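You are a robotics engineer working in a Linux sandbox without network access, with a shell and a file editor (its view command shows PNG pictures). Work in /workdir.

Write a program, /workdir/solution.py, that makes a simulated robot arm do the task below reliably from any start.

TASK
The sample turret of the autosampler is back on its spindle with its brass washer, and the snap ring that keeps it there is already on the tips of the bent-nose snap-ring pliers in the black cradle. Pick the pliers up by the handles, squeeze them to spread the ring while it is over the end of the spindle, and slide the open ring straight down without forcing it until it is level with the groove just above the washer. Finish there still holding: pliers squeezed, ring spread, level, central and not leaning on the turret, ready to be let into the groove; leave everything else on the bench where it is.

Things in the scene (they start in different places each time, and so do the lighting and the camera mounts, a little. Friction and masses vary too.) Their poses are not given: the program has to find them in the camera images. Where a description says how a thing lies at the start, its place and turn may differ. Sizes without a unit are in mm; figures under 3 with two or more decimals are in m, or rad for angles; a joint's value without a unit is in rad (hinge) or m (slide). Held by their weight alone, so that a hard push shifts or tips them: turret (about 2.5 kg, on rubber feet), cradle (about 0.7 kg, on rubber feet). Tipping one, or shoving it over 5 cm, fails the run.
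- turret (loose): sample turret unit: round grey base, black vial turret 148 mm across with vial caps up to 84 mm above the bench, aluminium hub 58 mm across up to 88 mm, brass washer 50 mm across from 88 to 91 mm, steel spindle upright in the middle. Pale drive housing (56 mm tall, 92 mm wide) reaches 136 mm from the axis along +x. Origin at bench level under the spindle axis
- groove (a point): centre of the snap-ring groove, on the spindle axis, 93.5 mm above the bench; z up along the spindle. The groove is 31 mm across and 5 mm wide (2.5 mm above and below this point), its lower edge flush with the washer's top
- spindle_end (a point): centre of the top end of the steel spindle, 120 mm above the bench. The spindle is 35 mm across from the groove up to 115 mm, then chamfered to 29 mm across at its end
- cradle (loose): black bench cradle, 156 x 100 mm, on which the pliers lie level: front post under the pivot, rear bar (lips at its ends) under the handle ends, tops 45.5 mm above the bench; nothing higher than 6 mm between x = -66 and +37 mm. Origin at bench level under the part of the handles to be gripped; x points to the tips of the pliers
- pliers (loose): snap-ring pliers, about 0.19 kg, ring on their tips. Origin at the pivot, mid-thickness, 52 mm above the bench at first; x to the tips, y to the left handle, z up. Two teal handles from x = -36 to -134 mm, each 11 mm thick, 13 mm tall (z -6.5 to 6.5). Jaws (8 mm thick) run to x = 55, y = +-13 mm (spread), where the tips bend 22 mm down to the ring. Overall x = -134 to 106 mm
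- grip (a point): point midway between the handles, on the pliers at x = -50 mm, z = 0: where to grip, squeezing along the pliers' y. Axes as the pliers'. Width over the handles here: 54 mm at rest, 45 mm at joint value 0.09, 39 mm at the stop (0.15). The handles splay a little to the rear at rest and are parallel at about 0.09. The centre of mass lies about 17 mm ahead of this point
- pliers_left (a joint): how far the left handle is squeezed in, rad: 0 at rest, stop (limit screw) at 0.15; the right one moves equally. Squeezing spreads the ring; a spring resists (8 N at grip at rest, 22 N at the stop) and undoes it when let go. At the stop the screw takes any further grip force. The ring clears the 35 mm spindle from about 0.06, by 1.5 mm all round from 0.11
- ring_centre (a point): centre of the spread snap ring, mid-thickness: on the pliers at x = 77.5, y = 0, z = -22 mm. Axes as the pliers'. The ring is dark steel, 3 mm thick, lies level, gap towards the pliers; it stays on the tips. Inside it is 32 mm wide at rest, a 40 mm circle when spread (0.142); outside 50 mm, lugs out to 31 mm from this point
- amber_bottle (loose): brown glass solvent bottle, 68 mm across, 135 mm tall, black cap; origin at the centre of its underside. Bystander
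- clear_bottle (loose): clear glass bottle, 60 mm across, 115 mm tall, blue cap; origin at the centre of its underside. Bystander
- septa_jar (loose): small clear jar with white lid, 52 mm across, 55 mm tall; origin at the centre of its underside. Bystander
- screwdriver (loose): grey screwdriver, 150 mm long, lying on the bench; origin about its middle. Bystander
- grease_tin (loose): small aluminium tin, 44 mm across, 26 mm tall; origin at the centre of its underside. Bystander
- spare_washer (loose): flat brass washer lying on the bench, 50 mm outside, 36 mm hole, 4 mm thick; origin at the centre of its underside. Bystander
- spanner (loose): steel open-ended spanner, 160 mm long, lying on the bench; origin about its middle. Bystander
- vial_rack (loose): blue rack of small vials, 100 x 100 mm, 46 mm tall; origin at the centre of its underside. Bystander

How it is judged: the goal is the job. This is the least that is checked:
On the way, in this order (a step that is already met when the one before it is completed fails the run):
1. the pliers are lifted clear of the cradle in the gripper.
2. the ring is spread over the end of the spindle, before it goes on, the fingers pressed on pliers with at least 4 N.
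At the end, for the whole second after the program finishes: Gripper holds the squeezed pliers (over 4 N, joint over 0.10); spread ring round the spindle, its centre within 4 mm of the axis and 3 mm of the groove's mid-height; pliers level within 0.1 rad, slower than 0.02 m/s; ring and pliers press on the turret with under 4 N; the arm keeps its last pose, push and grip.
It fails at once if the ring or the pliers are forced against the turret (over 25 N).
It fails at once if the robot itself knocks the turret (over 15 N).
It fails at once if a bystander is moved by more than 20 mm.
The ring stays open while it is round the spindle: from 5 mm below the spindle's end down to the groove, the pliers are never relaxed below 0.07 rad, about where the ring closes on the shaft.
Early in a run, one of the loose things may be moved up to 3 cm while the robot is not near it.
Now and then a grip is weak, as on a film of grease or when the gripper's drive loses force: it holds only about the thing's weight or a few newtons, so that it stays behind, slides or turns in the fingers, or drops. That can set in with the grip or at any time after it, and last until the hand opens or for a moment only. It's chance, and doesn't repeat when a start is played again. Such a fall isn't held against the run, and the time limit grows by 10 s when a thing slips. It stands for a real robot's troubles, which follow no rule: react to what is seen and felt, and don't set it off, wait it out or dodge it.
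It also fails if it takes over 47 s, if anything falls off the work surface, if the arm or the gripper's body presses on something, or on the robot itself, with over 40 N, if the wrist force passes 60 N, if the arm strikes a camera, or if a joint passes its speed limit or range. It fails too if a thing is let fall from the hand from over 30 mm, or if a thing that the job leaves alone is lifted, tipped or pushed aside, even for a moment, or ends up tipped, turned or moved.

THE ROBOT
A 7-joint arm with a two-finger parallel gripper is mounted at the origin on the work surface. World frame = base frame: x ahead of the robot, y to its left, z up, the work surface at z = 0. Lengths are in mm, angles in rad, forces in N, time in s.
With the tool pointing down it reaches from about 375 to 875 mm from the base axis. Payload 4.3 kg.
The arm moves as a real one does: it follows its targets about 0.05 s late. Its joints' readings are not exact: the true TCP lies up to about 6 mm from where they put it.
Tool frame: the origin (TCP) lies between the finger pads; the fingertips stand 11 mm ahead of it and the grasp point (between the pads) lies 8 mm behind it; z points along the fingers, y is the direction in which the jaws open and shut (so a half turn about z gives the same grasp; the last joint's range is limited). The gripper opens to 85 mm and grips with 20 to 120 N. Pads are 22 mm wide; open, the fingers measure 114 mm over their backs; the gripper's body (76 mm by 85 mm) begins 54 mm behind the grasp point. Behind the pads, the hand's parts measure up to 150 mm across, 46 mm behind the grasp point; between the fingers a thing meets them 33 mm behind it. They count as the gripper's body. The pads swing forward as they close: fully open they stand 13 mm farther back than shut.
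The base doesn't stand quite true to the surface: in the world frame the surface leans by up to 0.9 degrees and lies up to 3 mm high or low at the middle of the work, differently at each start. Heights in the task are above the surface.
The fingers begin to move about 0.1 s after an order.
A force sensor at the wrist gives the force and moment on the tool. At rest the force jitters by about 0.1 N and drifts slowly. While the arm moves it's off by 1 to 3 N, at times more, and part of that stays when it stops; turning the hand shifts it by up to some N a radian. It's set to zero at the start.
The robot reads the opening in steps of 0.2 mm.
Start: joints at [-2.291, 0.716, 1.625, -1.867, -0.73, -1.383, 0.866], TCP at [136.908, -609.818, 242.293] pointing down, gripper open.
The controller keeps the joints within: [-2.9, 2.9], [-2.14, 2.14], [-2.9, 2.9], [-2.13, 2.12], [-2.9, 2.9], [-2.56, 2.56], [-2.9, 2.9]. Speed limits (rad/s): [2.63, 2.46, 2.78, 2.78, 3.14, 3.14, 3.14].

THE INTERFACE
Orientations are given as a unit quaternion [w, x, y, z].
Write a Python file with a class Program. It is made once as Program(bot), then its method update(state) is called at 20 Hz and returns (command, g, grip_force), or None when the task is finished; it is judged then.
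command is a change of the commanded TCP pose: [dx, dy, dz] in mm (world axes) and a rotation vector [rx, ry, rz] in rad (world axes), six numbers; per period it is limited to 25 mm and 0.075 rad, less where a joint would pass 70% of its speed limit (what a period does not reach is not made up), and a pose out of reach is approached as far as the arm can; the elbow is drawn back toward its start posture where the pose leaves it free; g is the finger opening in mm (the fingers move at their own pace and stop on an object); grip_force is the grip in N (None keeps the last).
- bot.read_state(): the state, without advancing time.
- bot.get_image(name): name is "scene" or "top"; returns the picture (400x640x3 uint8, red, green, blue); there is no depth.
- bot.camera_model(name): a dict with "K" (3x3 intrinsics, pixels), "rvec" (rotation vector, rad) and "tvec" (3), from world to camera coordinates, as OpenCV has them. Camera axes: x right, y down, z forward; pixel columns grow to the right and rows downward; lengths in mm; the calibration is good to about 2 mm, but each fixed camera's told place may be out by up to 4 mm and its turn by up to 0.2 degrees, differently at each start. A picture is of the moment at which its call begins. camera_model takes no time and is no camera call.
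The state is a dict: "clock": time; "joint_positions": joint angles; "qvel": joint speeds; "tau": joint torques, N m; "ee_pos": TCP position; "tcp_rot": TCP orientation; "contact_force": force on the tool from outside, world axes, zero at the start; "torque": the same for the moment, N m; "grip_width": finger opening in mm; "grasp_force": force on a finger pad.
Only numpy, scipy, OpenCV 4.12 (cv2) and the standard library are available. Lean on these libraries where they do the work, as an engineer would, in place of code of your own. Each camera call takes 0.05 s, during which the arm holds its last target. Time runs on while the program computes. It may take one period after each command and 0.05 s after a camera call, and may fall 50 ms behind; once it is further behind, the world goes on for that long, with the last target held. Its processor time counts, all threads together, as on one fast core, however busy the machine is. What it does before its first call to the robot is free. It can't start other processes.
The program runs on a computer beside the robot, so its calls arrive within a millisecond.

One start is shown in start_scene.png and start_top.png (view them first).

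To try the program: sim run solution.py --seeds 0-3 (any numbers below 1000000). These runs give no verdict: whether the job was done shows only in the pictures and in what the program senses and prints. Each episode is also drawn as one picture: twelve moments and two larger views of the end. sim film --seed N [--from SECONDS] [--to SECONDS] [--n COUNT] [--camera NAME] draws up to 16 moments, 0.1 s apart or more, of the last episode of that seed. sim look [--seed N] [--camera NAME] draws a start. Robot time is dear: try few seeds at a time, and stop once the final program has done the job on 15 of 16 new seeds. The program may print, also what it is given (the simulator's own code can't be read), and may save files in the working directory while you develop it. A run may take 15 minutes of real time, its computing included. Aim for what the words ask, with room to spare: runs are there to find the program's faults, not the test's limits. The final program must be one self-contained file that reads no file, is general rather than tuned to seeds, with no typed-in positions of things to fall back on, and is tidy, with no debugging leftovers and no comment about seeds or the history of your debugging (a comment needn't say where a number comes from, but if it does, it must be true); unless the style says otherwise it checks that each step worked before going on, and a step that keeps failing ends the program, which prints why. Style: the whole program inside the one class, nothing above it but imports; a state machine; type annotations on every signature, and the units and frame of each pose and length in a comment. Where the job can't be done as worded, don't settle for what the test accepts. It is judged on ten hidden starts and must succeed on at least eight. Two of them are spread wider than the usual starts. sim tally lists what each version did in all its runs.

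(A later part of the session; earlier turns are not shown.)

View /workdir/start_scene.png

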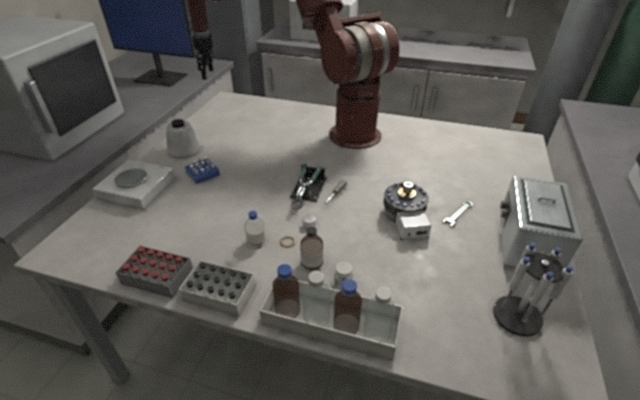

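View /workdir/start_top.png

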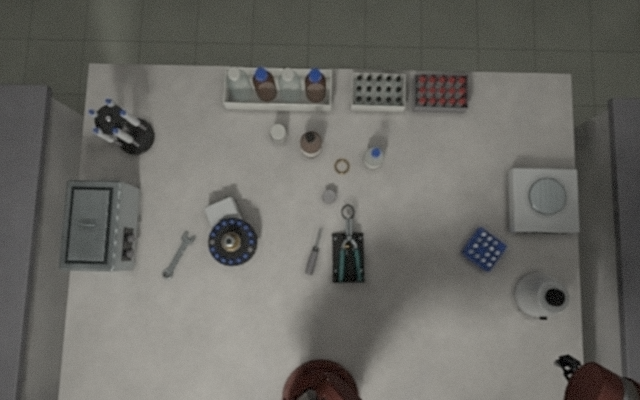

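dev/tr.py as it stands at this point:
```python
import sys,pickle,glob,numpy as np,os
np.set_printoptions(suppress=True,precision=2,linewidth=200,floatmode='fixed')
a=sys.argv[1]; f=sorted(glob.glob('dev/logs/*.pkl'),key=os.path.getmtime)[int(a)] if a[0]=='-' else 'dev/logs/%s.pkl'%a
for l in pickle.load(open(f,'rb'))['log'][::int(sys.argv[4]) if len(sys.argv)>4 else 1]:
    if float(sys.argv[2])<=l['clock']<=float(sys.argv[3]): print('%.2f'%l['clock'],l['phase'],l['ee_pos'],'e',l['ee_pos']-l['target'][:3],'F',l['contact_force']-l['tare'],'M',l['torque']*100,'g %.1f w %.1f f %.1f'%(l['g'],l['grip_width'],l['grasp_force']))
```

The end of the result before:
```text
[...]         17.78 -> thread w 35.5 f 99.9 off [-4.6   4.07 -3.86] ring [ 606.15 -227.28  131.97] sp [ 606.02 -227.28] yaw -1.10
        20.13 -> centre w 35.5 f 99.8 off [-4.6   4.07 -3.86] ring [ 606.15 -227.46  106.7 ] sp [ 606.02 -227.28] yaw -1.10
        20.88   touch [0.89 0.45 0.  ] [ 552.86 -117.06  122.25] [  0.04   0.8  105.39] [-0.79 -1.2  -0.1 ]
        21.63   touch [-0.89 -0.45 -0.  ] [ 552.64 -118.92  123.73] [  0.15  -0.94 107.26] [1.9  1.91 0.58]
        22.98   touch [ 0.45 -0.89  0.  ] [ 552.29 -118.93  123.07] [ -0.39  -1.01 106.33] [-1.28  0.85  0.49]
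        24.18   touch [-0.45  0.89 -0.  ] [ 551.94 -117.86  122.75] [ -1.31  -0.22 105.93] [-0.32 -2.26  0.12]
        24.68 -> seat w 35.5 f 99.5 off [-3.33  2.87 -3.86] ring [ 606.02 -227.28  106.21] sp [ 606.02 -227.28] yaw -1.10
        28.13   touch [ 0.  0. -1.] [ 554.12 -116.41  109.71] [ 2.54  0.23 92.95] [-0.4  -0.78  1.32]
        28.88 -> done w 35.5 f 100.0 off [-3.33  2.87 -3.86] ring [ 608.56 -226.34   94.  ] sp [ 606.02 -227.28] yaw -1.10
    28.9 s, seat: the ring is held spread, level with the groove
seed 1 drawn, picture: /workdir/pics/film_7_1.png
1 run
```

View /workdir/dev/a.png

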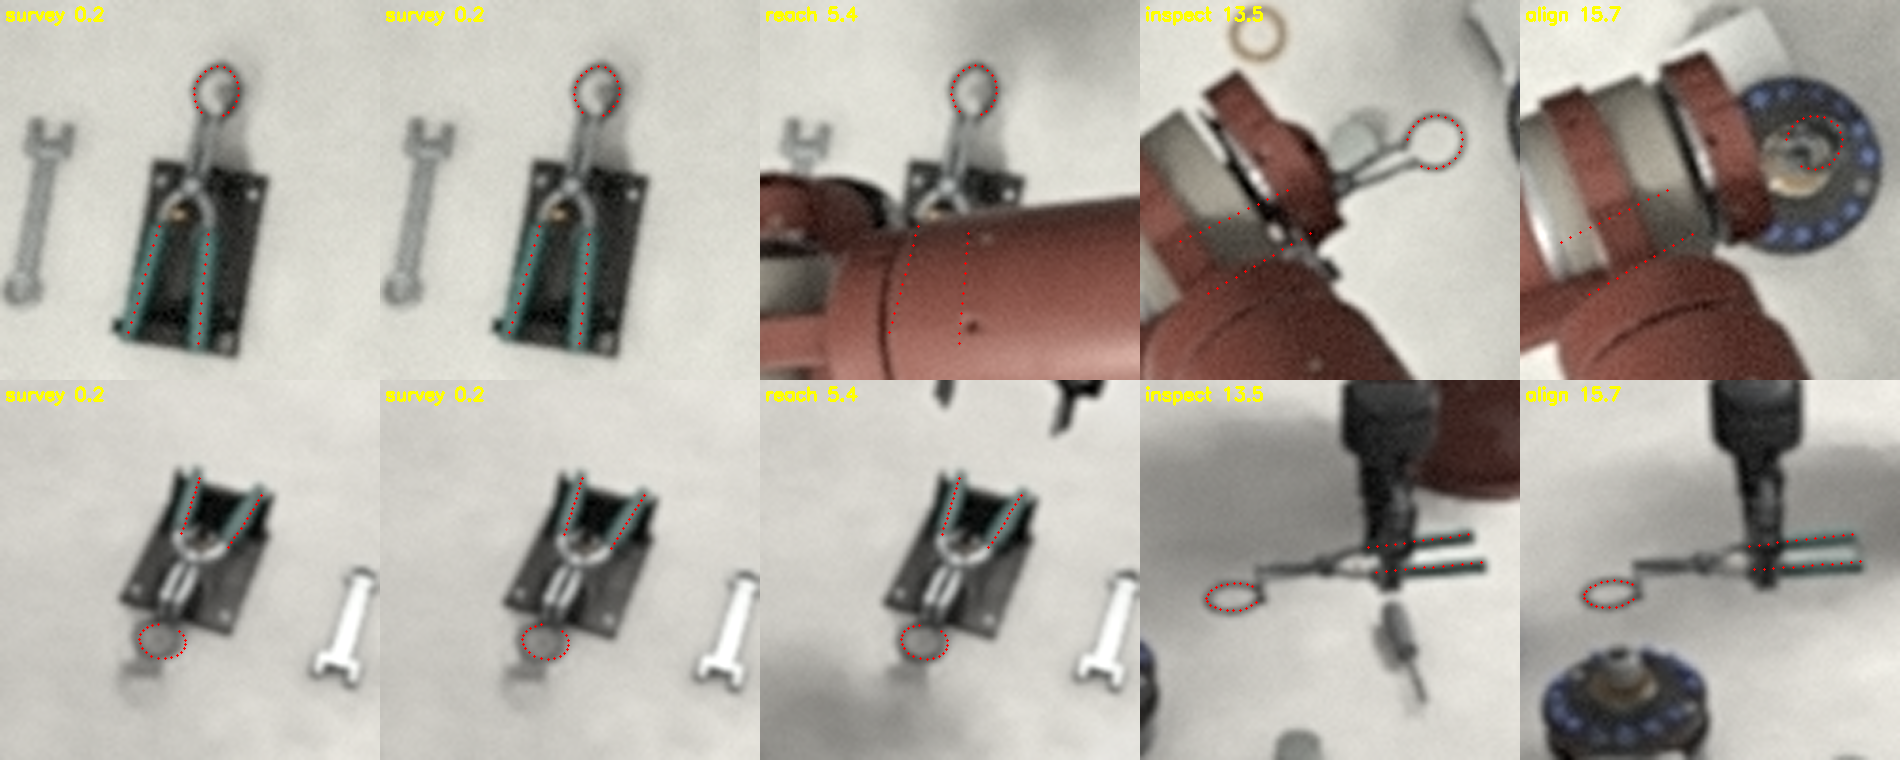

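```bash
cd /workdir; sed -i "s/print('%.2f'%l\['clock'\],l\['phase'\],l\['ee_pos'\]/print('%.2f'%l['clock'],l['phase'],l['ring']/" dev/tr.py; python3 dev/tr.py -1 17.7 29
```

View /workdir/pics/film_7_1.png

```text
17.73 spread [ 606.12 -227.23  133.38] e [0.03 0.02 0.29] F [-0.09  0.56  0.03] M [ 5.26  2.71 -0.40] g 24.0 w 35.5 f 99.9
17.78 thread [ 606.15 -227.28  131.97] e [ 0.07 -0.02  0.37] F [-0.06  0.61 -0.03] M [4.64 2.97 0.24] g 24.0 w 35.5 f 99.9
17.83 thread [ 606.15 -227.29  132.00] e [ 0.06 -0.03  0.39] F [-0.30  0.62  0.01] M [4.34 2.69 0.36] g 24.0 w 35.5 f 99.9
17.88 thread [ 606.13 -227.29  131.99] e [ 0.04 -0.04  0.39] F [-0.12  0.46  0.21] M [ 4.60  2.96 -0.01] g 24.0 w 35.5 f 99.9
17.93 thread [ 606.14 -227.27  131.99] e [ 0.06 -0.01  0.39] F [-0.23  0.77  0.03] M [5.06 3.27 0.02] g 24.0 w 35.5 f 99.9
17.98 thread [ 606.14 -227.28  132.00] e [ 0.06 -0.02  1.00] F [ 0.03 -0.04 -0.07] M [ 4.91  2.63 -0.10] g 24.0 w 35.5 f 99.9
18.03 thread [ 606.18 -227.27  132.01] e [ 0.09 -0.02  1.60] F [-0.14 -0.12  0.07] M [ 3.95  5.47 -0.47] g 24.0 w 35.5 f 99.9
18.08 thread [ 606.43 -227.19  132.02] e [0.42 0.11 2.20] F [ 0.28 -0.07 -0.05] M [ 4.90  4.64 -0.20] g 24.0 w 35.5 f 99.9
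18.13 thread [ 607.01 -227.14  132.14] e [1.03 0.18 2.84] F [0.10 0.26 0.08] M [6.96 2.99 0.78] g 24.0 w 35.5 f 99.9
18.18 thread [ 607.64 -227.54  132.37] e [ 1.64 -0.20  3.50] F [ 0.48 -0.09  0.57] M [5.81 0.47 0.61] g 24.0 w 35.5 f 99.8
18.23 thread [ 607.75 -228.23  132.34] e [ 1.78 -0.87  3.90] F [ 0.07 -0.37  0.60] M [4.62 1.22 0.13] g 24.0 w 35.5 f 99.8
18.28 thread [ 607.34 -228.94  131.78] e [ 1.45 -1.53  3.89] F [ 0.33 -0.12  0.61] M [3.46 3.34 0.97] g 24.0 w 35.5 f 99.8
18.33 thread [ 606.70 -229.33  130.75] e [ 0.89 -1.88  3.52] F [ 0.86 -0.45  0.01] M [3.37 3.24 0.01] g 24.0 w 35.5 f 99.8
18.38 thread [ 606.17 -229.31  129.48] e [ 0.40 -1.86  2.97] F [ 0.12 -0.34  0.27] M [3.07 3.47 0.16] g 24.0 w 35.5 f 99.8
18.43 thread [ 605.86 -229.02  128.19] e [ 0.07 -1.59  2.41] F [ 0.02 -0.46  0.09] M [4.59 3.59 0.21] g 24.0 w 35.5 f 99.9
18.48 thread [ 605.79 -228.59  127.04] e [-0.05 -1.20  1.96] F [-0.41 -0.37  0.26] M [4.78 3.09 0.50] g 24.0 w 35.5 f 99.9
18.53 thread [ 605.87 -228.17  126.06] e [-0.03 -0.82  1.66] F [-0.37 -0.31  0.73] M [4.99 3.16 0.43] g 24.0 w 35.5 f 99.9
18.58 thread [ 606.02 -227.76  125.25] e [ 0.06 -0.45  1.49] F [-0.09 -0.17 -0.21] M [4.81 3.44 0.68] g 24.0 w 35.5 f 99.9
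18.63 thread [ 606.14 -227.52  124.59] e [ 0.14 -0.22  1.44] F [ 0.29 -0.20 -0.12] M [5.06 2.82 0.11] g 24.0 w 35.5 f 99.9
18.68 thread [ 606.22 -227.40  124.01] e [ 0.19 -0.11  1.46] F [ 0.41 -0.64  0.24] M [5.03 2.58 0.42] g 24.0 w 35.5 f 99.9
18.73 thread [ 606.24 -227.38  123.48] e [ 0.21 -0.10  1.51] F [ 0.14 -0.97  0.13] M [4.25 2.60 0.39] g 24.0 w 35.5 f 99.9
18.78 thread [ 606.23 -227.42  122.95] e [ 0.20 -0.14  1.57] F [-0.36 -0.02  0.22] M [5.10 2.49 0.20] g 24.0 w 35.5 f 99.9
18.83 thread [ 606.20 -227.48  122.41] e [ 0.17 -0.20  1.61] F [-0.13 -0.13  0.17] M [4.71 1.79 0.33] g 24.0 w 35.5 f 99.9
18.88 thread [ 606.16 -227.51  121.81] e [ 0.14 -0.22  1.61] F [ 0.17 -0.60  0.41] M [4.78 2.49 0.34] g 24.0 w 35.5 f 99.9
18.93 thread [ 606.16 -227.52  121.22] e [ 0.14 -0.23  1.62] F [ 0.21 -0.74  0.45] M [4.63 2.56 0.64] g 24.0 w 35.5 f 99.9
18.98 thread [ 606.17 -227.52  120.60] e [ 0.14 -0.23  1.60] F [-0.14 -0.29 -0.05] M [4.17 2.80 0.51] g 24.0 w 35.5 f 99.9
19.03 thread [ 606.15 -227.51  119.96] e [ 0.13 -0.22  1.57] F [-0.19 -0.60  0.24] M [4.33 3.06 0.40] g 24.0 w 35.5 f 99.9
19.08 thread [ 606.15 -227.48  119.33] e [ 0.13 -0.19  1.54] F [ 0.27 -0.76 -0.17] M [4.69 2.86 0.28] g 24.0 w 35.5 f 99.9
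19.13 thread [ 606.14 -227.48  118.69] e [ 0.11 -0.19  1.51] F [ 0.09 -0.91 -0.18] M [4.74 2.86 0.39] g 24.0 w 35.5 f 99.9
19.18 thread [ 606.13 -227.47  118.07] e [ 0.10 -0.19  1.50] F [-0.47 -0.76  0.02] M [4.26 2.52 0.26] g 24.0 w 35.5 f 99.9
19.23 thread [ 606.15 -227.45  117.48] e [ 0.12 -0.17  1.50] F [ 0.70 -0.66  0.01] M [5.97 0.47 1.87] g 24.0 w 35.5 f 99.9
19.28 thread [ 606.16 -227.45  116.87] e [ 0.13 -0.17  1.49] F [ 0.68 -0.13 -0.22] M [ 9.49 -0.78  4.21] g 24.0 w 35.5 f 99.9
19.33 thread [ 606.19 -227.42  116.28] e [ 0.15 -0.14  1.51] F [ 0.32 -0.31  0.22] M [10.18 -1.32  4.85] g 24.0 w 35.5 f 99.9
19.38 thread [ 606.21 -227.43  115.70] e [ 0.18 -0.15  1.52] F [ 0.79 -0.15  0.02] M [ 9.82 -2.15  4.82] g 24.0 w 35.5 f 99.9
19.43 thread [ 606.20 -227.41  115.10] e [ 0.16 -0.14  1.52] F [ 0.52 -0.07  0.12] M [ 9.85 -2.75  5.18] g 24.0 w 35.5 f 99.9
19.48 thread [ 606.20 -227.42  114.51] e [ 0.15 -0.15  1.53] F [ 0.28 -0.57 -0.12] M [10.79 -2.94  5.81] g 24.0 w 35.5 f 99.9
19.53 thread [ 606.18 -227.43  113.91] e [ 0.15 -0.16  1.53] F [ 0.61 -0.52 -0.05] M [11.45 -3.55  5.35] g 24.0 w 35.5 f 99.9
19.58 thread [ 606.19 -227.43  113.31] e [ 0.16 -0.16  1.53] F [ 0.42 -0.28  0.03] M [11.19 -3.82  5.95] g 24.0 w 35.5 f 99.8
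19.63 thread [ 606.17 -227.44  112.71] e [ 0.14 -0.17  1.52] F [ 0.18 -0.18  0.09] M [11.78 -3.30  6.32] g 24.0 w 35.5 f 99.8
19.68 thread [ 606.18 -227.43  112.10] e [ 0.14 -0.16  1.51] F [-0.43 -0.24  0.17] M [11.78 -3.37  5.93] g 24.0 w 35.5 f 99.8
19.73 thread [ 606.16 -227.45  111.50] e [ 0.13 -0.17  1.52] F [ 0.10 -0.20  0.07] M [11.73 -3.72  5.91] g 24.0 w 35.5 f 99.8
19.78 thread [ 606.16 -227.46  110.90] e [ 0.13 -0.18  1.52] F [ 0.68 -0.73  0.29] M [12.38 -3.76  6.43] g 24.0 w 35.5 f 99.8
19.83 thread [ 606.14 -227.46  110.29] e [ 0.11 -0.18  1.51] F [ 0.66 -0.15 -0.01] M [11.83 -3.69  6.14] g 24.0 w 35.5 f 99.8
19.88 thread [ 606.14 -227.47  109.69] e [ 0.11 -0.18  1.51] F [ 0.57 -0.11  0.05] M [12.55 -3.68  6.02] g 24.0 w 35.5 f 99.8
19.93 thread [ 606.14 -227.47  109.10] e [ 0.11 -0.19  1.51] F [ 0.22 -0.19 -0.00] M [11.46 -3.20  5.68] g 24.0 w 35.5 f 99.8
19.98 thread [ 606.15 -227.46  108.49] e [ 0.12 -0.18  1.51] F [-0.20  0.03  0.16] M [11.42 -3.67  5.43] g 24.0 w 35.5 f 99.8
20.03 thread [ 606.13 -227.48  107.89] e [ 0.11 -0.20  1.51] F [ 0.03 -0.01  0.11] M [11.03 -3.75  5.71] g 24.0 w 35.5 f 99.8
20.08 thread [ 606.15 -227.48  107.31] e [ 0.13 -0.19  1.52] F [-0.16  0.17  0.04] M [11.62 -2.62  5.49] g 24.0 w 35.5 f 99.8
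20.13 centre [ 606.15 -227.46  106.70] e [ 0.12 -0.18  0.92] F [-0.05  0.22  0.28] M [11.06 -3.19  5.78] g 24.0 w 35.5 f 99.8
20.18 centre [ 606.12 -227.48  106.12] e [ 0.08 -0.20  0.34] F [0.33 0.09 0.10] M [10.72 -4.08  5.82] g 24.0 w 35.5 f 99.8
20.23 centre [ 606.03 -227.46  105.73] e [-0.03 -0.19 -0.01] F [ 0.55  0.63 -0.08] M [13.34 -6.30  8.06] g 24.0 w 35.5 f 99.8
20.28 centre [ 605.98 -227.45  105.67] e [-0.08 -0.19 -0.07] F [ 0.24  0.14 -0.05] M [13.99 -6.60  7.86] g 24.0 w 35.5 f 99.8
20.33 centre [ 605.97 -227.45  105.66] e [-0.09 -0.18 -0.07] F [ 0.40  0.17 -0.07] M [14.06 -6.98  8.99] g 24.0 w 35.5 f 99.8
20.38 centre [ 605.98 -227.43  105.67] e [-0.23 -0.25 -0.07] F [ 0.22 -0.12  0.18] M [13.60 -6.46  7.46] g 24.0 w 35.5 f 99.8
20.43 centre [ 605.97 -227.44  105.66] e [-0.39 -0.33 -0.08] F [-0.12 -0.10 -0.10] M [14.04 -6.30  8.33] g 24.0 w 35.5 f 99.8
20.48 centre [ 605.99 -227.43  105.66] e [-0.53 -0.40 -0.07] F [-0.07 -0.12 -0.11] M [13.63 -5.91  7.41] g 24.0 w 35.5 f 99.8
20.53 centre [ 605.94 -227.46  105.67] e [-0.69 -0.49 -0.07] F [ 0.05 -0.07  0.03] M [15.34 -8.77 10.09] g 24.0 w 35.5 f 99.8
20.58 centre [ 605.90 -227.48  105.64] e [-0.85 -0.57 -0.09] F [-0.05 -0.02  0.07] M [16.49 -9.40 10.93] g 24.0 w 35.5 f 99.7
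20.63 centre [ 605.93 -227.45  105.66] e [-0.98 -0.62 -0.08] F [ 0.12 -0.32  0.04] M [12.90 -8.80  9.57] g 24.0 w 35.5 f 99.7
20.68 centre [ 605.91 -227.34  105.64] e [-1.12 -0.57 -0.09] F [-0.28 -0.61  0.27] M [ 7.66 -1.83  3.78] g 24.0 w 35.5 f 99.7
20.73 centre [ 605.95 -227.16  105.65] e [-1.24 -0.47 -0.08] F [-0.46 -0.83  0.28] M [ 4.31  2.66 -0.07] g 24.0 w 35.5 f 99.7
20.78 centre [ 606.03 -226.95  105.66] e [-1.34 -0.36 -0.08] F [-0.50 -1.04  0.23] M [4.33 2.58 0.20] g 24.0 w 35.5 f 99.7
20.83 centre [ 606.07 -226.71  105.58] e [-1.47 -0.21 -0.14] F [-0.52 -1.18  0.19] M [4.56 2.66 0.09] g 24.0 w 35.5 f 99.7
20.88 centre [ 606.06 -226.48  105.39] e [-1.37  0.08 -0.30] F [-0.79 -1.20 -0.10] M [3.89 2.79 0.03] g 24.0 w 35.5 f 99.7
20.93 centre [ 606.03 -226.27  105.14] e [-0.84  0.57 -0.49] F [-0.39 -0.91 -0.12] M [5.19 2.82 0.43] g 24.0 w 35.5 f 99.7
20.98 centre [ 606.02 -226.21  105.01] e [-0.04  1.03 -0.60] F [-0.50 -0.71  0.03] M [4.43 2.80 0.32] g 24.0 w 35.5 f 99.7
21.03 centre [ 606.00 -226.22  105.01] e [ 0.52  1.33 -0.60] F [-0.55 -0.64 -0.20] M [ 3.69  3.23 -0.11] g 24.0 w 35.5 f 99.7
21.08 centre [ 606.02 -226.21  105.02] e [ 0.66  1.40 -0.59] F [-0.51 -0.64 -0.00] M [4.39 2.64 0.41] g 24.0 w 35.5 f 99.7
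21.13 centre [ 606.02 -226.20  105.01] e [ 0.81  1.48 -0.60] F [-0.45 -0.55  0.06] M [4.28 3.18 0.29] g 24.0 w 35.5 f 99.7
21.18 centre [ 606.16 -226.14  105.02] e [ 0.97  1.55 -0.59] F [-0.41 -0.83 -0.27] M [ 3.99  2.14 -0.03] g 24.0 w 35.5 f 99.7
21.23 centre [ 606.20 -226.12  105.03] e [ 1.11  1.62 -0.58] F [-0.41 -0.55 -0.20] M [5.55 3.08 0.50] g 24.0 w 35.5 f 99.7
21.28 centre [ 606.31 -226.13  105.16] e [ 1.31  1.65 -0.48] F [-0.11 -0.62 -0.32] M [4.66 3.06 0.41] g 24.0 w 35.5 f 99.7
21.33 centre [ 606.44 -226.19  105.46] e [ 1.54  1.66 -0.24] F [-0.26 -0.47  0.03] M [4.50 2.89 0.44] g 24.0 w 35.5 f 99.7
21.38 centre [ 606.65 -226.29  105.92] e [1.83 1.61 0.13] F [-0.38 -0.97 -0.13] M [4.53 3.37 0.39] g 24.0 w 35.5 f 99.7
21.43 centre [ 606.79 -226.55  106.46] e [2.10 1.43 0.56] F [-0.29 -0.52  0.28] M [5.11 2.88 0.72] g 24.0 w 35.5 f 99.7
21.48 centre [ 606.87 -226.99  106.97] e [2.35 1.09 0.98] F [-0.43 -0.40 -0.34] M [5.35 3.41 0.17] g 24.0 w 35.5 f 99.7
21.53 centre [ 606.85 -227.54  107.39] e [2.51 0.64 1.30] F [-0.78 -0.34  0.48] M [4.29 2.44 1.19] g 24.0 w 35.5 f 99.7
21.58 centre [ 606.64 -228.00  107.47] e [2.48 0.27 1.34] F [0.21 1.04 0.30] M [37.60 -7.86 16.55] g 24.0 w 35.5 f 99.7
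21.63 centre [ 606.17 -228.21  107.26] e [ 1.89 -0.01  1.18] F [1.90 1.91 0.58] M [ 56.84 -37.08  37.14] g 24.0 w 35.5 f 99.4
21.68 centre [ 605.60 -228.21  106.96] e [ 0.79 -0.29  0.97] F [2.76 3.03 0.91] M [ 74.02 -56.53  53.52] g 24.0 w 35.5 f 99.1
21.73 centre [ 605.19 -228.16  106.72] e [-0.40 -0.64  0.80] F [2.63 3.12 0.69] M [ 80.89 -64.17  61.30] g 24.0 w 35.5 f 99.0
21.78 centre [ 605.19 -228.15  106.72] e [-0.97 -0.92  0.80] F [2.74 3.53 0.30] M [ 80.05 -63.82  59.66] g 24.0 w 35.5 f 99.1
21.83 centre [ 605.20 -228.14  106.73] e [-1.10 -0.97  0.81] F [2.73 3.47 0.63] M [ 81.35 -63.86  59.45] g 24.0 w 35.5 f 99.1
21.88 centre [ 605.18 -228.15  106.72] e [-1.10 -0.98  0.80] F [2.84 3.61 0.44] M [ 80.15 -63.99  59.75] g 24.0 w 35.5 f 99.1
21.93 centre [ 605.18 -228.15  106.72] e [-1.07 -0.97  0.80] F [2.71 3.54 0.36] M [ 80.79 -63.67  59.55] g 24.0 w 35.5 f 99.1
21.98 centre [ 605.19 -228.16  106.73] e [-1.01 -0.95  0.81] F [2.74 3.67 0.52] M [ 81.23 -63.50  59.08] g 24.0 w 35.5 f 99.1
22.03 centre [ 605.18 -228.15  106.72] e [-0.99 -0.92  0.80] F [2.74 3.66 0.35] M [ 80.66 -63.11  59.58] g 24.0 w 35.5 f 99.1
22.08 centre [ 605.18 -228.15  106.72] e [-0.98 -0.92  0.80] F [2.71 3.61 0.48] M [ 80.33 -63.32  59.71] g 24.0 w 35.5 f 99.1
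22.13 centre [ 605.18 -228.14  106.71] e [-0.98 -0.91  0.80] F [2.86 3.66 0.44] M [ 81.19 -63.30  59.36] g 24.0 w 35.5 f 99.1
22.18 centre [ 605.19 -228.16  106.73] e [-0.96 -0.93  0.81] F [2.76 3.62 0.66] M [ 80.89 -64.29  59.20] g 24.0 w 35.5 f 99.1
22.23 centre [ 605.19 -228.15  106.72] e [-0.97 -0.92  0.80] F [2.85 3.44 0.44] M [ 80.70 -62.86  58.98] g 24.0 w 35.5 f 99.1
22.28 centre [ 605.18 -228.15  106.72] e [-0.97 -0.91  0.80] F [2.75 3.46 0.46] M [ 80.03 -63.57  58.66] g 24.0 w 35.5 f 99.1
22.33 centre [ 605.17 -228.16  106.71] e [-1.07 -0.77  0.79] F [-0.08 -0.01  0.06] M [ 80.21 -63.36  59.02] g 24.0 w 35.5 f 99.1
22.38 centre [ 605.19 -228.15  106.72] e [-1.12 -0.62  0.80] F [-0.09 -0.31 -0.01] M [ 80.75 -63.09  59.08] g 24.0 w 35.5 f 99.1
22.43 centre [ 605.17 -228.15  106.71] e [-1.22 -0.46  0.79] F [ 0.01 -0.15 -0.04] M [ 80.78 -63.50  59.01] g 24.0 w 35.5 f 99.1
22.48 centre [ 605.18 -228.14  106.72] e [-1.28 -0.31  0.80] F [ 0.22  0.06 -0.07] M [ 80.31 -63.94  59.05] g 24.0 w 35.5 f 99.1
22.53 centre [ 605.18 -228.14  106.72] e [-1.37 -0.15  0.80] F [-0.05  0.10 -0.01] M [ 80.94 -63.38  59.43] g 24.0 w 35.5 f 99.1
22.58 centre [ 605.18 -228.16  106.73] e [-1.43 -0.02  0.81] F [-0.06 -0.16 -0.06] M [ 80.34 -63.90  59.93] g 24.0 w 35.5 f 99.1
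22.63 centre [ 605.18 -228.16  106.71] e [-1.51  0.14  0.80] F [-0.04 -0.12 -0.04] M [ 80.74 -63.81  59.30] g 24.0 w 35.5 f 99.1
22.68 centre [ 605.19 -228.15  106.72] e [-1.59  0.30  0.80] F [ 0.05 -0.08  0.05] M [ 80.60 -63.12  59.36] g 24.0 w 35.5 f 99.1
22.73 centre [ 605.16 -228.15  106.71] e [-1.69  0.44  0.79] F [-0.09 -0.20 -0.17] M [ 80.69 -64.29  59.45] g 24.0 w 35.5 f 99.1
22.78 centre [ 605.16 -228.13  106.66] e [-1.76  0.62  0.75] F [ 0.10 -0.18  0.18] M [ 77.12 -67.36  59.67] g 24.0 w 35.5 f 99.1
22.83 centre [ 605.13 -228.08  106.53] e [-1.87  0.81  0.65] F [ 0.21 -0.18  0.28] M [ 75.66 -67.38  59.31] g 24.0 w 35.5 f 99.1
22.88 centre [ 605.10 -228.07  106.39] e [-1.98  0.98  0.54] F [-0.24  0.15  0.26] M [ 77.61 -60.80  56.96] g 24.0 w 35.5 f 99.2
22.93 centre [ 605.38 -228.06  106.32] e [-1.74  1.15  0.49] F [-0.96  0.40  0.49] M [ 80.36 -38.72  46.38] g 24.0 w 35.5 f 99.2
22.98 centre [ 605.64 -228.29  106.33] e [-1.36  0.83  0.52] F [-1.28  0.85  0.49] M [ 97.34 -33.20  49.02] g 24.0 w 35.5 f 99.2
23.03 centre [ 605.96 -228.56  106.34] e [-0.66  0.01  0.55] F [-1.68  1.93 -0.17] M [117.27 -30.41  53.17] g 24.0 w 35.5 f 99.3
23.08 centre [ 606.36 -228.67  106.29] e [ 0.21 -0.88  0.52] F [-1.76  1.59 -0.30] M [105.39 -23.25  43.41] g 24.0 w 35.5 f 99.3
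23.13 centre [ 606.40 -228.63  106.22] e [ 0.55 -1.42  0.47] F [-2.14  1.05 -0.07] M [100.92 -22.92  42.67] g 24.0 w 35.5 f 99.3
23.18 centre [ 606.39 -228.65  106.22] e [ 0.61 -1.57  0.47] F [-2.22  0.97 -0.05] M [101.06 -21.96  43.44] g 24.0 w 35.5 f 99.3
23.23 centre [ 606.40 -228.65  106.22] e [ 0.69 -1.73  0.47] F [-2.02  1.03  0.07] M [101.29 -22.32  42.95] g 24.0 w 35.5 f 99.3
23.28 centre [ 606.39 -228.65  106.23] e [ 0.78 -1.86  0.47] F [-2.27  1.42  0.09] M [103.15 -24.94  45.25] g 24.0 w 35.5 f 99.3
23.33 centre [ 606.32 -228.68  106.21] e [ 0.84 -2.01  0.46] F [-1.69  1.48  0.20] M [108.58 -32.52  50.28] g 24.0 w 35.5 f 99.3
23.38 centre [ 606.28 -228.72  106.20] e [ 0.89 -2.21  0.45] F [-1.59  2.13  0.28] M [120.24 -32.23  53.76] g 24.0 w 35.5 f 99.3
23.43 centre [ 606.22 -228.82  106.20] e [ 0.92 -2.45  0.44] F [-1.83  3.38  0.36] M [141.54 -32.64  60.88] g 24.0 w 35.5 f 99.3
23.48 centre [ 606.18 -228.93  106.19] e [ 0.98 -2.70  0.43] F [-1.45  3.57  0.49] M [149.89 -37.54  66.66] g 24.0 w 35.5 f 99.2
23.53 centre [ 606.11 -228.97  106.19] e [ 1.02 -2.87  0.42] F [-1.33  3.96  0.35] M [157.04 -40.75  69.66] g 24.0 w 35.5 f 99.2
23.58 centre [ 606.08 -228.99  106.17] e [ 1.10 -3.02  0.41] F [-1.41  4.31  0.36] M [158.59 -42.48  71.34] g 24.0 w 35.5 f 99.2
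23.63 centre [ 606.07 -229.02  106.18] e [ 1.19 -3.19  0.42] F [-1.33  4.09  0.25] M [159.93 -43.93  72.83] g 24.0 w 35.5 f 99.1
23.68 centre [ 606.06 -228.95  106.19] e [ 1.27 -3.27  0.42] F [-1.09  3.76  0.14] M [148.89 -46.14  69.46] g 24.0 w 35.5 f 99.1
23.73 centre [ 606.07 -228.85  106.19] e [ 1.38 -3.31  0.43] F [-0.80  1.79 -0.29] M [117.11 -50.35  61.63] g 24.0 w 35.5 f 99.0
23.78 centre [ 606.06 -228.72  106.19] e [ 1.47 -3.32  0.42] F [-0.17  0.66 -0.24] M [ 93.68 -55.53  56.23] g 24.0 w 35.5 f 99.0
23.83 centre [ 606.02 -228.71  106.17] e [ 1.53 -3.45  0.40] F [-0.03  0.25 -0.25] M [ 93.31 -58.67  58.25] g 24.0 w 35.5 f 99.0
23.88 centre [ 605.97 -228.72  106.15] e [ 1.56 -3.61  0.38] F [ 0.11  0.84 -0.29] M [ 98.01 -63.27  62.67] g 24.0 w 35.5 f 99.0
23.93 centre [ 605.94 -228.70  106.15] e [ 1.63 -3.73  0.36] F [ 0.08  0.58 -0.49] M [ 96.85 -62.12  62.19] g 24.0 w 35.5 f 99.0
23.98 centre [ 605.91 -228.64  106.13] e [ 1.70 -3.81  0.35] F [-0.04  0.59 -0.38] M [ 89.13 -58.07  56.80] g 24.0 w 35.5 f 99.0
24.03 centre [ 605.89 -228.55  106.12] e [ 1.77 -3.86  0.34] F [-0.01 -0.07 -0.45] M [ 82.46 -54.41  53.29] g 24.0 w 35.5 f 99.0
24.08 centre [ 605.75 -228.46  106.13] e [ 1.76 -3.90  0.34] F [-0.17 -0.46 -0.63] M [ 77.94 -55.95  52.34] g 24.0 w 35.5 f 99.1
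24.13 centre [ 605.23 -228.13  106.04] e [ 1.36 -3.70  0.28] F [-0.64 -0.93 -0.09] M [ 66.21 -56.41  50.69] g 24.0 w 35.5 f 99.1
24.18 centre [ 604.72 -227.50  105.93] e [ 0.76 -2.95  0.20] F [-0.32 -2.26  0.12] M [ 41.65 -57.67  45.97] g 24.0 w 35.5 f 99.1
24.23 centre [ 604.38 -226.78  105.91] e [ 0.06 -1.69  0.18] F [ 0.30 -3.61 -0.73] M [ 12.07 -69.41  43.30] g 24.0 w 35.5 f 99.1
24.28 centre [ 604.25 -226.32  106.03] e [-0.59 -0.48  0.25] F [ 1.20 -4.48 -0.59] M [  0.38 -81.26  45.77] g 24.0 w 35.5 f 99.0
24.33 centre [ 604.27 -226.22  106.15] e [-0.91  0.19  0.35] F [ 0.85 -4.53 -0.68] M [ -0.48 -75.73  43.16] g 24.0 w 35.5 f 99.1
24.38 centre [ 604.27 -226.23  106.14] e [-0.97  0.31  0.34] F [ 0.88 -4.37 -1.00] M [ -0.50 -77.26  43.74] g 24.0 w 35.5 f 99.1
24.43 centre [ 604.27 -226.24  106.14] e [-1.02  0.36  0.34] F [ 0.69 -4.61 -0.90] M [ -1.53 -73.44  40.78] g 24.0 w 35.5 f 99.1
24.48 centre [ 604.37 -226.17  106.12] e [-1.17  0.64  0.33] F [ 0.44 -4.48 -0.86] M [ -2.30 -63.88  35.80] g 24.0 w 35.5 f 99.1
24.53 centre [ 604.42 -226.16  106.14] e [-1.35  1.01  0.34] F [-0.04 -4.45 -0.90] M [ -2.07 -60.38  33.83] g 24.0 w 35.5 f 99.2
24.58 centre [ 604.49 -226.13  106.14] e [-1.50  1.27  0.34] F [-0.19 -4.44 -0.92] M [ -2.51 -52.98  29.85] g 24.0 w 35.5 f 99.2
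24.63 centre [ 604.58 -226.07  106.14] e [-1.52  1.35  0.35] F [-0.65 -4.43 -0.78] M [ -2.83 -45.82  25.12] g 24.0 w 35.5 f 99.3
24.68 seat [ 606.02 -227.28  106.21] e [-1.40  1.32  0.40] F [-1.65 -3.74 -0.63] M [  8.36 -25.25  17.83] g 24.0 w 35.5 f 99.5
24.73 seat [ 606.37 -227.34  106.35] e [-1.03  1.27  0.52] F [-2.45 -3.61 -0.64] M [ 5.51 -1.37  3.44] g 24.0 w 35.5 f 99.8
24.78 seat [ 606.85 -227.38  106.47] e [-0.52  1.25  0.63] F [-2.90 -3.64 -1.03] M [3.98 3.43 0.41] g 24.0 w 35.5 f 99.8
24.83 seat [ 607.28 -227.42  106.49] e [-0.07  1.22  0.66] F [-3.20 -3.84 -0.74] M [ 4.41  2.63 -0.10] g 24.0 w 35.5 f 99.8
24.88 seat [ 607.66 -227.38  106.43] e [0.28 1.24 0.61] F [-2.85 -4.24 -0.41] M [5.14 0.56 0.47] g 24.0 w 35.5 f 99.8
24.93 seat [ 607.61 -227.48  106.28] e [0.26 1.16 0.50] F [-2.96 -4.02 -0.53] M [4.17 2.91 0.03] g 24.0 w 35.5 f 99.8
24.98 seat [ 607.44 -227.54  106.12] e [0.10 1.10 0.38] F [-2.97 -4.23 -0.88] M [4.52 3.10 0.28] g 24.0 w 35.5 f 99.8
25.03 seat [ 607.32 -227.58  105.98] e [0.01 1.06 0.27] F [-2.86 -4.00 -0.64] M [5.54 2.65 0.51] g 24.0 w 35.5 f 99.8
25.08 seat [ 607.27 -227.70  105.89] e [-0.04  0.94  0.20] F [-2.60 -3.85 -0.31] M [5.04 2.73 0.31] g 24.0 w 35.5 f 99.8
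25.13 seat [ 607.21 -227.94  105.87] e [-0.08  0.71  0.18] F [-2.84 -3.71 -0.45] M [4.41 2.96 0.71] g 24.0 w 35.5 f 99.8
25.18 seat [ 607.15 -228.21  105.89] e [-0.09  0.47  0.20] F [-2.86 -3.94 -0.45] M [4.11 2.94 0.36] g 24.0 w 35.5 f 99.8
25.23 seat [ 607.13 -228.45  105.92] e [-0.07  0.25  0.22] F [-2.97 -3.94 -0.33] M [6.53 1.88 1.82] g 24.0 w 35.5 f 99.8
25.28 seat [ 607.14 -228.63  105.96] e [-0.02  0.09  0.26] F [-2.38 -3.27 -0.33] M [18.12 -3.86  8.97] g 24.0 w 35.5 f 99.8
25.33 seat [ 607.16 -228.72  105.99] e [0.02 0.01 0.28] F [-2.43 -2.92 -0.31] M [24.48 -6.95 12.57] g 24.0 w 35.5 f 99.8
25.38 seat [ 607.18 -228.78  106.01] e [ 0.05 -0.04  0.30] F [-2.54 -2.77 -0.44] M [28.25 -7.92 13.83] g 24.0 w 35.5 f 99.8
25.43 seat [ 607.20 -228.80  106.02] e [ 0.07 -0.06  0.91] F [0.03 0.17 0.12] M [27.77 -7.19 13.41] g 24.0 w 35.5 f 99.8
25.48 seat [ 607.21 -228.79  106.01] e [ 0.08 -0.05  1.50] F [-0.04 -0.07 -0.09] M [27.55 -7.75 13.38] g 24.0 w 35.5 f 99.8
25.53 seat [ 607.14 -228.73  105.77] e [0.01 0.01 1.91] F [ 0.46 -0.38 -0.27] M [ 19.87 -15.12  14.14] g 24.0 w 35.5 f 99.8
25.58 seat [ 607.09 -228.71  105.32] e [-0.07  0.00  2.11] F [0.10 0.26 0.04] M [ 25.25 -12.20  14.53] g 24.0 w 35.5 f 99.8
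25.63 seat [ 607.13 -229.07  104.82] e [-0.12 -0.41  2.17] F [0.53 1.13 0.35] M [ 53.97 -22.72  28.86] g 24.0 w 35.5 f 99.6
25.68 seat [ 607.08 -229.69  104.23] e [-0.33 -1.29  1.51] F [1.77 4.81 0.49] M [119.72 -43.90  59.72] g 24.0 w 35.5 f 99.3
25.73 seat [ 606.82 -230.33  103.58] e [-0.64 -2.14  0.82] F [2.91 8.35 1.03] M [193.09 -70.42  97.16] g 24.0 w 35.5 f 99.0
25.78 seat [ 606.69 -230.44  103.07] e [-0.82 -2.49  0.33] F [2.88 9.59 1.49] M [202.80 -82.43 105.97] g 24.0 w 35.5 f 99.0
25.83 seat [ 606.70 -230.37  102.89] e [-0.86 -2.63  0.13] F [3.33 8.46 1.81] M [182.76 -85.20  99.69] g 24.0 w 35.5 f 98.9
25.88 seat [ 606.68 -230.38  102.89] e [-0.92 -2.84  0.10] F [3.52 8.71 1.43] M [185.30 -90.48 103.51] g 24.0 w 35.5 f 98.9
25.93 seat [ 606.66 -230.35  102.89] e [-1.02 -3.02  0.05] F [3.70 8.41 1.71] M [177.50 -95.16 103.77] g 24.0 w 35.5 f 98.9
25.98 seat [ 606.66 -230.26  102.91] e [-1.11 -3.12  0.03] F [3.90 6.63 0.99] M [145.82 -96.89  94.59] g 24.0 w 35.5 f 98.9
26.03 seat [ 606.66 -230.07  102.90] e [-1.22 -3.12 -0.01] F [3.71 5.20 0.95] M [127.68 -90.14  85.58] g 24.0 w 35.5 f 98.9
26.08 seat [ 606.64 -229.92  102.88] e [-1.36 -3.14 -0.05] F [3.72 4.31 0.55] M [109.61 -80.37  75.13] g 24.0 w 35.5 f 99.0
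26.13 seat [ 606.66 -229.72  102.89] e [-1.48 -3.13 -0.04] F [ 2.78  3.29 -0.08] M [ 95.70 -72.78  66.26] g 24.0 w 35.5 f 99.1
26.18 seat [ 606.65 -229.58  102.88] e [-1.63 -3.15 -0.05] F [ 2.58  2.84 -0.05] M [ 83.49 -63.56  58.92] g 24.0 w 35.5 f 99.2
26.23 seat [ 606.66 -229.41  102.89] e [-1.79 -3.12 -0.02] F [ 2.52  1.93 -0.25] M [ 70.30 -56.20  50.76] g 24.0 w 35.5 f 99.3
26.28 seat [ 606.63 -229.25  102.90] e [-1.94 -3.05  0.02] F [ 1.95  1.29 -0.30] M [ 57.45 -48.07  43.22] g 24.0 w 35.5 f 99.4
26.33 seat [ 606.68 -228.87  102.89] e [-1.84 -2.65  0.61] F [ 1.20  0.29 -0.34] M [ 33.05 -27.12  26.20] g 24.0 w 35.5 f 99.6
26.38 seat [ 606.97 -228.41  102.94] e [-1.51 -2.17  1.24] F [-0.80 -0.85 -0.34] M [10.68  0.39  3.64] g 24.0 w 35.5 f 100.0
26.43 seat [ 607.35 -228.13  102.86] e [-1.10 -1.69  1.17] F [-0.58 -1.45 -0.54] M [ 5.81  1.71 -0.16] g 24.0 w 35.5 f 100.1
26.48 seat [ 607.53 -228.02  102.52] e [-1.05 -1.63  1.36] F [-0.59 -0.96 -0.54] M [5.55 1.87 0.21] g 24.0 w 35.5 f 100.1
26.53 seat [ 607.62 -227.93  102.07] e [-0.91 -1.39  0.96] F [-1.25 -1.77 -0.56] M [4.06 4.59 0.42] g 24.0 w 35.5 f 100.1
26.58 seat [ 607.97 -227.71  101.63] e [-0.53 -1.16  1.13] F [-0.64 -0.98 -0.70] M [5.35 2.95 0.97] g 24.0 w 35.5 f 100.1
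26.63 seat [ 608.38 -227.50  101.28] e [-0.15 -0.96  1.40] F [-0.73 -1.24 -0.16] M [4.58 2.64 0.11] g 24.0 w 35.5 f 100.1
26.68 seat [ 608.76 -227.33  101.02] e [ 0.24 -0.79  1.73] F [-0.82 -1.16  0.13] M [4.69 2.98 0.39] g 24.0 w 35.5 f 100.1
26.73 seat [ 609.15 -227.29  100.72] e [ 0.78 -0.55  1.34] F [-1.17 -1.42  0.25] M [4.66 3.57 0.19] g 24.0 w 35.5 f 100.1
26.78 seat [ 609.61 -227.24  100.38] e [ 1.16 -0.53  1.55] F [-0.69 -1.12 -0.13] M [4.76 1.67 0.37] g 24.0 w 35.5 f 100.1
26.83 seat [ 609.78 -227.25  100.09] e [ 1.46 -0.38  1.25] F [-1.02 -1.15  0.05] M [4.33 2.94 0.39] g 24.0 w 35.5 f 100.1
26.88 seat [ 609.83 -227.29   99.84] e [ 1.56 -0.39  1.60] F [-0.81 -1.09 -0.07] M [5.37 3.11 0.55] g 24.0 w 35.5 f 100.1
26.93 seat [ 609.93 -227.36   99.69] e [ 1.68 -0.45  2.05] F [-0.84 -1.14  0.13] M [ 4.79  3.79 -0.01] g 24.0 w 35.5 f 100.1
26.98 seat [ 610.13 -227.47   99.54] e [ 1.91 -0.54  2.47] F [-0.81 -0.95  0.07] M [ 5.18  3.62 -0.13] g 24.0 w 35.5 f 100.1
27.03 seat [ 610.49 -227.58   99.29] e [ 2.29 -0.64  2.75] F [-0.87 -0.61  0.24] M [4.89 3.08 0.39] g 24.0 w 35.5 f 100.1
27.08 seat [ 610.85 -227.66   98.87] e [ 2.61 -0.73  2.88] F [-0.51 -1.37  0.08] M [3.76 0.56 0.41] g 24.0 w 35.5 f 100.1
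27.13 seat [ 610.82 -227.68   98.17] e [ 2.57 -0.76  2.34] F [-0.34 -1.62  0.15] M [4.35 1.75 0.05] g 24.0 w 35.5 f 100.1
27.18 seat [ 610.34 -227.56   97.21] e [ 2.07 -0.66  1.62] F [-0.98 -1.31 -0.17] M [4.79 2.66 0.30] g 24.0 w 35.5 f 100.1
27.23 seat [ 609.60 -227.39   96.31] e [ 1.30 -0.51  0.99] F [-0.69 -1.06  0.03] M [5.09 3.08 0.35] g 24.0 w 35.5 f 100.1
27.28 seat [ 608.90 -227.19   95.65] e [ 0.60 -0.33  0.60] F [-1.16 -1.27 -0.49] M [ 4.84  4.08 -0.08] g 24.0 w 35.5 f 100.1
27.33 seat [ 608.52 -227.01   95.31] e [ 0.20 -0.16  0.49] F [-0.71 -1.18 -0.33] M [4.86 4.78 0.63] g 24.0 w 35.5 f 100.1
27.38 seat [ 608.49 -226.95   95.24] e [ 0.15 -0.10  0.58] F [-0.65 -0.97 -0.13] M [ 5.17  3.96 -0.04] g 24.0 w 35.5 f 100.1
27.43 seat [ 608.67 -226.91   95.27] e [ 0.31 -0.07  0.75] F [-0.79 -1.08 -0.43] M [4.63 3.35 0.46] g 24.0 w 35.5 f 100.1
27.48 seat [ 608.88 -226.90   95.33] e [ 0.49 -0.07  0.93] F [-0.65 -1.09 -0.28] M [5.26 2.63 0.78] g 24.0 w 35.5 f 100.1
27.53 seat [ 609.00 -226.98   95.36] e [ 0.61 -0.15  1.09] F [-0.62 -1.03 -0.14] M [5.37 2.63 0.19] g 24.0 w 35.5 f 100.1
27.58 seat [ 609.00 -227.10   95.25] e [ 0.63 -0.26  1.13] F [-0.82 -1.01 -0.20] M [4.73 2.58 0.33] g 24.0 w 35.5 f 100.1
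27.63 seat [ 608.96 -227.21   95.05] e [ 0.62 -0.35  1.11] F [-0.65 -1.20 -0.36] M [4.27 2.36 0.23] g 24.0 w 35.5 f 100.1
27.68 seat [ 608.85 -227.27   94.77] e [ 0.54 -0.40  1.01] F [-0.70 -1.42  0.22] M [4.25 2.34 0.53] g 24.0 w 35.5 f 100.1
27.73 seat [ 608.64 -227.24   94.41] e [ 0.31 -0.38  0.85] F [-0.83 -1.30 -0.42] M [ 4.38  2.97 -0.07] g 24.0 w 35.5 f 100.1
27.78 seat [ 608.43 -227.13   94.06] e [ 0.09 -0.29  0.70] F [-0.96 -1.02  0.04] M [3.85 3.46 0.42] g 24.0 w 35.5 f 100.1
27.83 seat [ 608.31 -227.03   93.77] e [-0.05 -0.20  0.61] F [-0.51 -1.02  0.41] M [0.29 0.81 1.89] g 24.0 w 35.5 f 100.2
27.88 seat [ 608.26 -226.98   93.54] e [-0.11 -0.15  0.56] F [-0.45 -1.07  0.49] M [-2.99  1.21 -0.01] g 24.0 w 35.5 f 100.2
27.93 seat [ 608.33 -226.97   93.43] e [-0.05 -0.14  0.61] F [-0.60 -0.87  0.65] M [-1.88  3.06 -0.52] g 24.0 w 35.5 f 100.2
27.98 seat [ 608.39 -226.97   93.31] e [ 0.02 -0.14  0.65] F [-0.65 -1.01  0.71] M [-2.81  2.34 -0.99] g 24.0 w 35.5 f 100.3
28.03 seat [ 608.44 -227.00   93.19] e [ 0.07 -0.17  0.69] F [-0.56 -0.81  0.99] M [-3.71  1.53 -0.68] g 24.0 w 35.5 f 100.3
28.08 seat [ 608.51 -227.03   93.09] e [ 0.14 -0.19  0.75] F [-0.55 -0.80  1.11] M [-4.71  1.38 -0.04] g 24.0 w 35.5 f 100.3
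28.13 seat [ 608.56 -227.05   92.95] e [ 0.20 -0.21  0.51] F [-0.40 -0.78  1.32] M [-5.87  0.97 -0.38] g 24.0 w 35.5 f 100.3
28.18 seat [ 608.61 -227.05   92.83] e [ 0.25 -0.21 -0.03] F [-0.66 -0.87  1.29] M [-7.34  0.89 -0.58] g 24.0 w 35.5 f 100.3
28.23 seat [ 608.59 -227.08   92.79] e [ 0.23 -0.24 -0.66] F [-0.46 -0.78  1.30] M [-5.70 -1.22  1.11] g 24.0 w 35.5 f 100.3
28.28 seat [ 608.59 -227.06   92.77] e [ 0.22 -0.22 -1.09] F [-0.40 -0.76  1.36] M [-6.15 -1.21 -0.22] g 24.0 w 35.5 f 100.3
28.33 seat [ 608.59 -227.08   92.78] e [ 0.22 -0.24 -1.17] F [-0.35 -1.01  1.17] M [-6.22 -1.32  0.91] g 24.0 w 35.5 f 100.3
28.38 seat [ 608.60 -227.04   92.77] e [ 0.23 -0.20 -1.18] F [-0.48 -1.02  1.22] M [-5.96 -0.73  1.00] g 24.0 w 35.5 f 100.3
28.43 seat [ 608.59 -227.07   92.78] e [ 0.23 -0.24 -1.17] F [-0.70 -0.88  1.12] M [-5.93 -0.84  0.60] g 24.0 w 35.5 f 100.3
28.48 seat [ 608.68 -227.04   92.80] e [ 0.23 -0.24 -1.16] F [-0.64 -1.21  1.40] M [-12.49   2.28  -1.57] g 24.0 w 35.5 f 100.3
28.53 seat [ 608.71 -227.02   92.79] e [ 0.24 -0.24 -1.17] F [-0.71 -1.23  1.38] M [-12.56   2.54  -2.25] g 24.0 w 35.5 f 100.3
28.58 seat [ 608.69 -226.97   92.78] e [ 0.20 -0.20 -1.15] F [-0.08 -1.61  1.14] M [-16.72  -4.41   1.12] g 24.0 w 35.5 f 100.3
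28.63 seat [ 608.58 -226.84   92.83] e [ 0.13 -0.06 -1.06] F [-0.40 -1.50  1.03] M [-14.09  -5.43   2.05] g 24.0 w 35.5 f 100.3
28.68 seat [ 608.49 -226.77   92.99] e [ 0.09  0.03 -0.88] F [-0.40 -1.01  0.67] M [-11.08  -4.19   1.90] g 24.0 w 35.5 f 100.2
28.73 seat [ 608.50 -226.73   93.23] e [ 0.11  0.09 -0.65] F [-0.79 -1.26  0.52] M [-8.35  0.41 -0.78] g 24.0 w 35.5 f 100.1
28.78 seat [ 608.51 -226.66   93.54] e [ 0.09  0.14 -0.37] F [-0.02 -1.14  0.43] M [-3.17  0.14  0.78] g 24.0 w 35.5 f 100.0
28.83 seat [ 608.48 -226.55   93.81] e [ 0.02  0.24 -0.13] F [-0.43 -1.07 -0.06] M [1.29 1.92 0.65] g 24.0 w 35.5 f 100.0
28.88 done [ 608.56 -226.34   94.00] e [0.05 0.42 0.05] F [-0.47 -1.36  0.10] M [4.17 3.48 0.65] g 24.0 w 35.5 f 100.0
```

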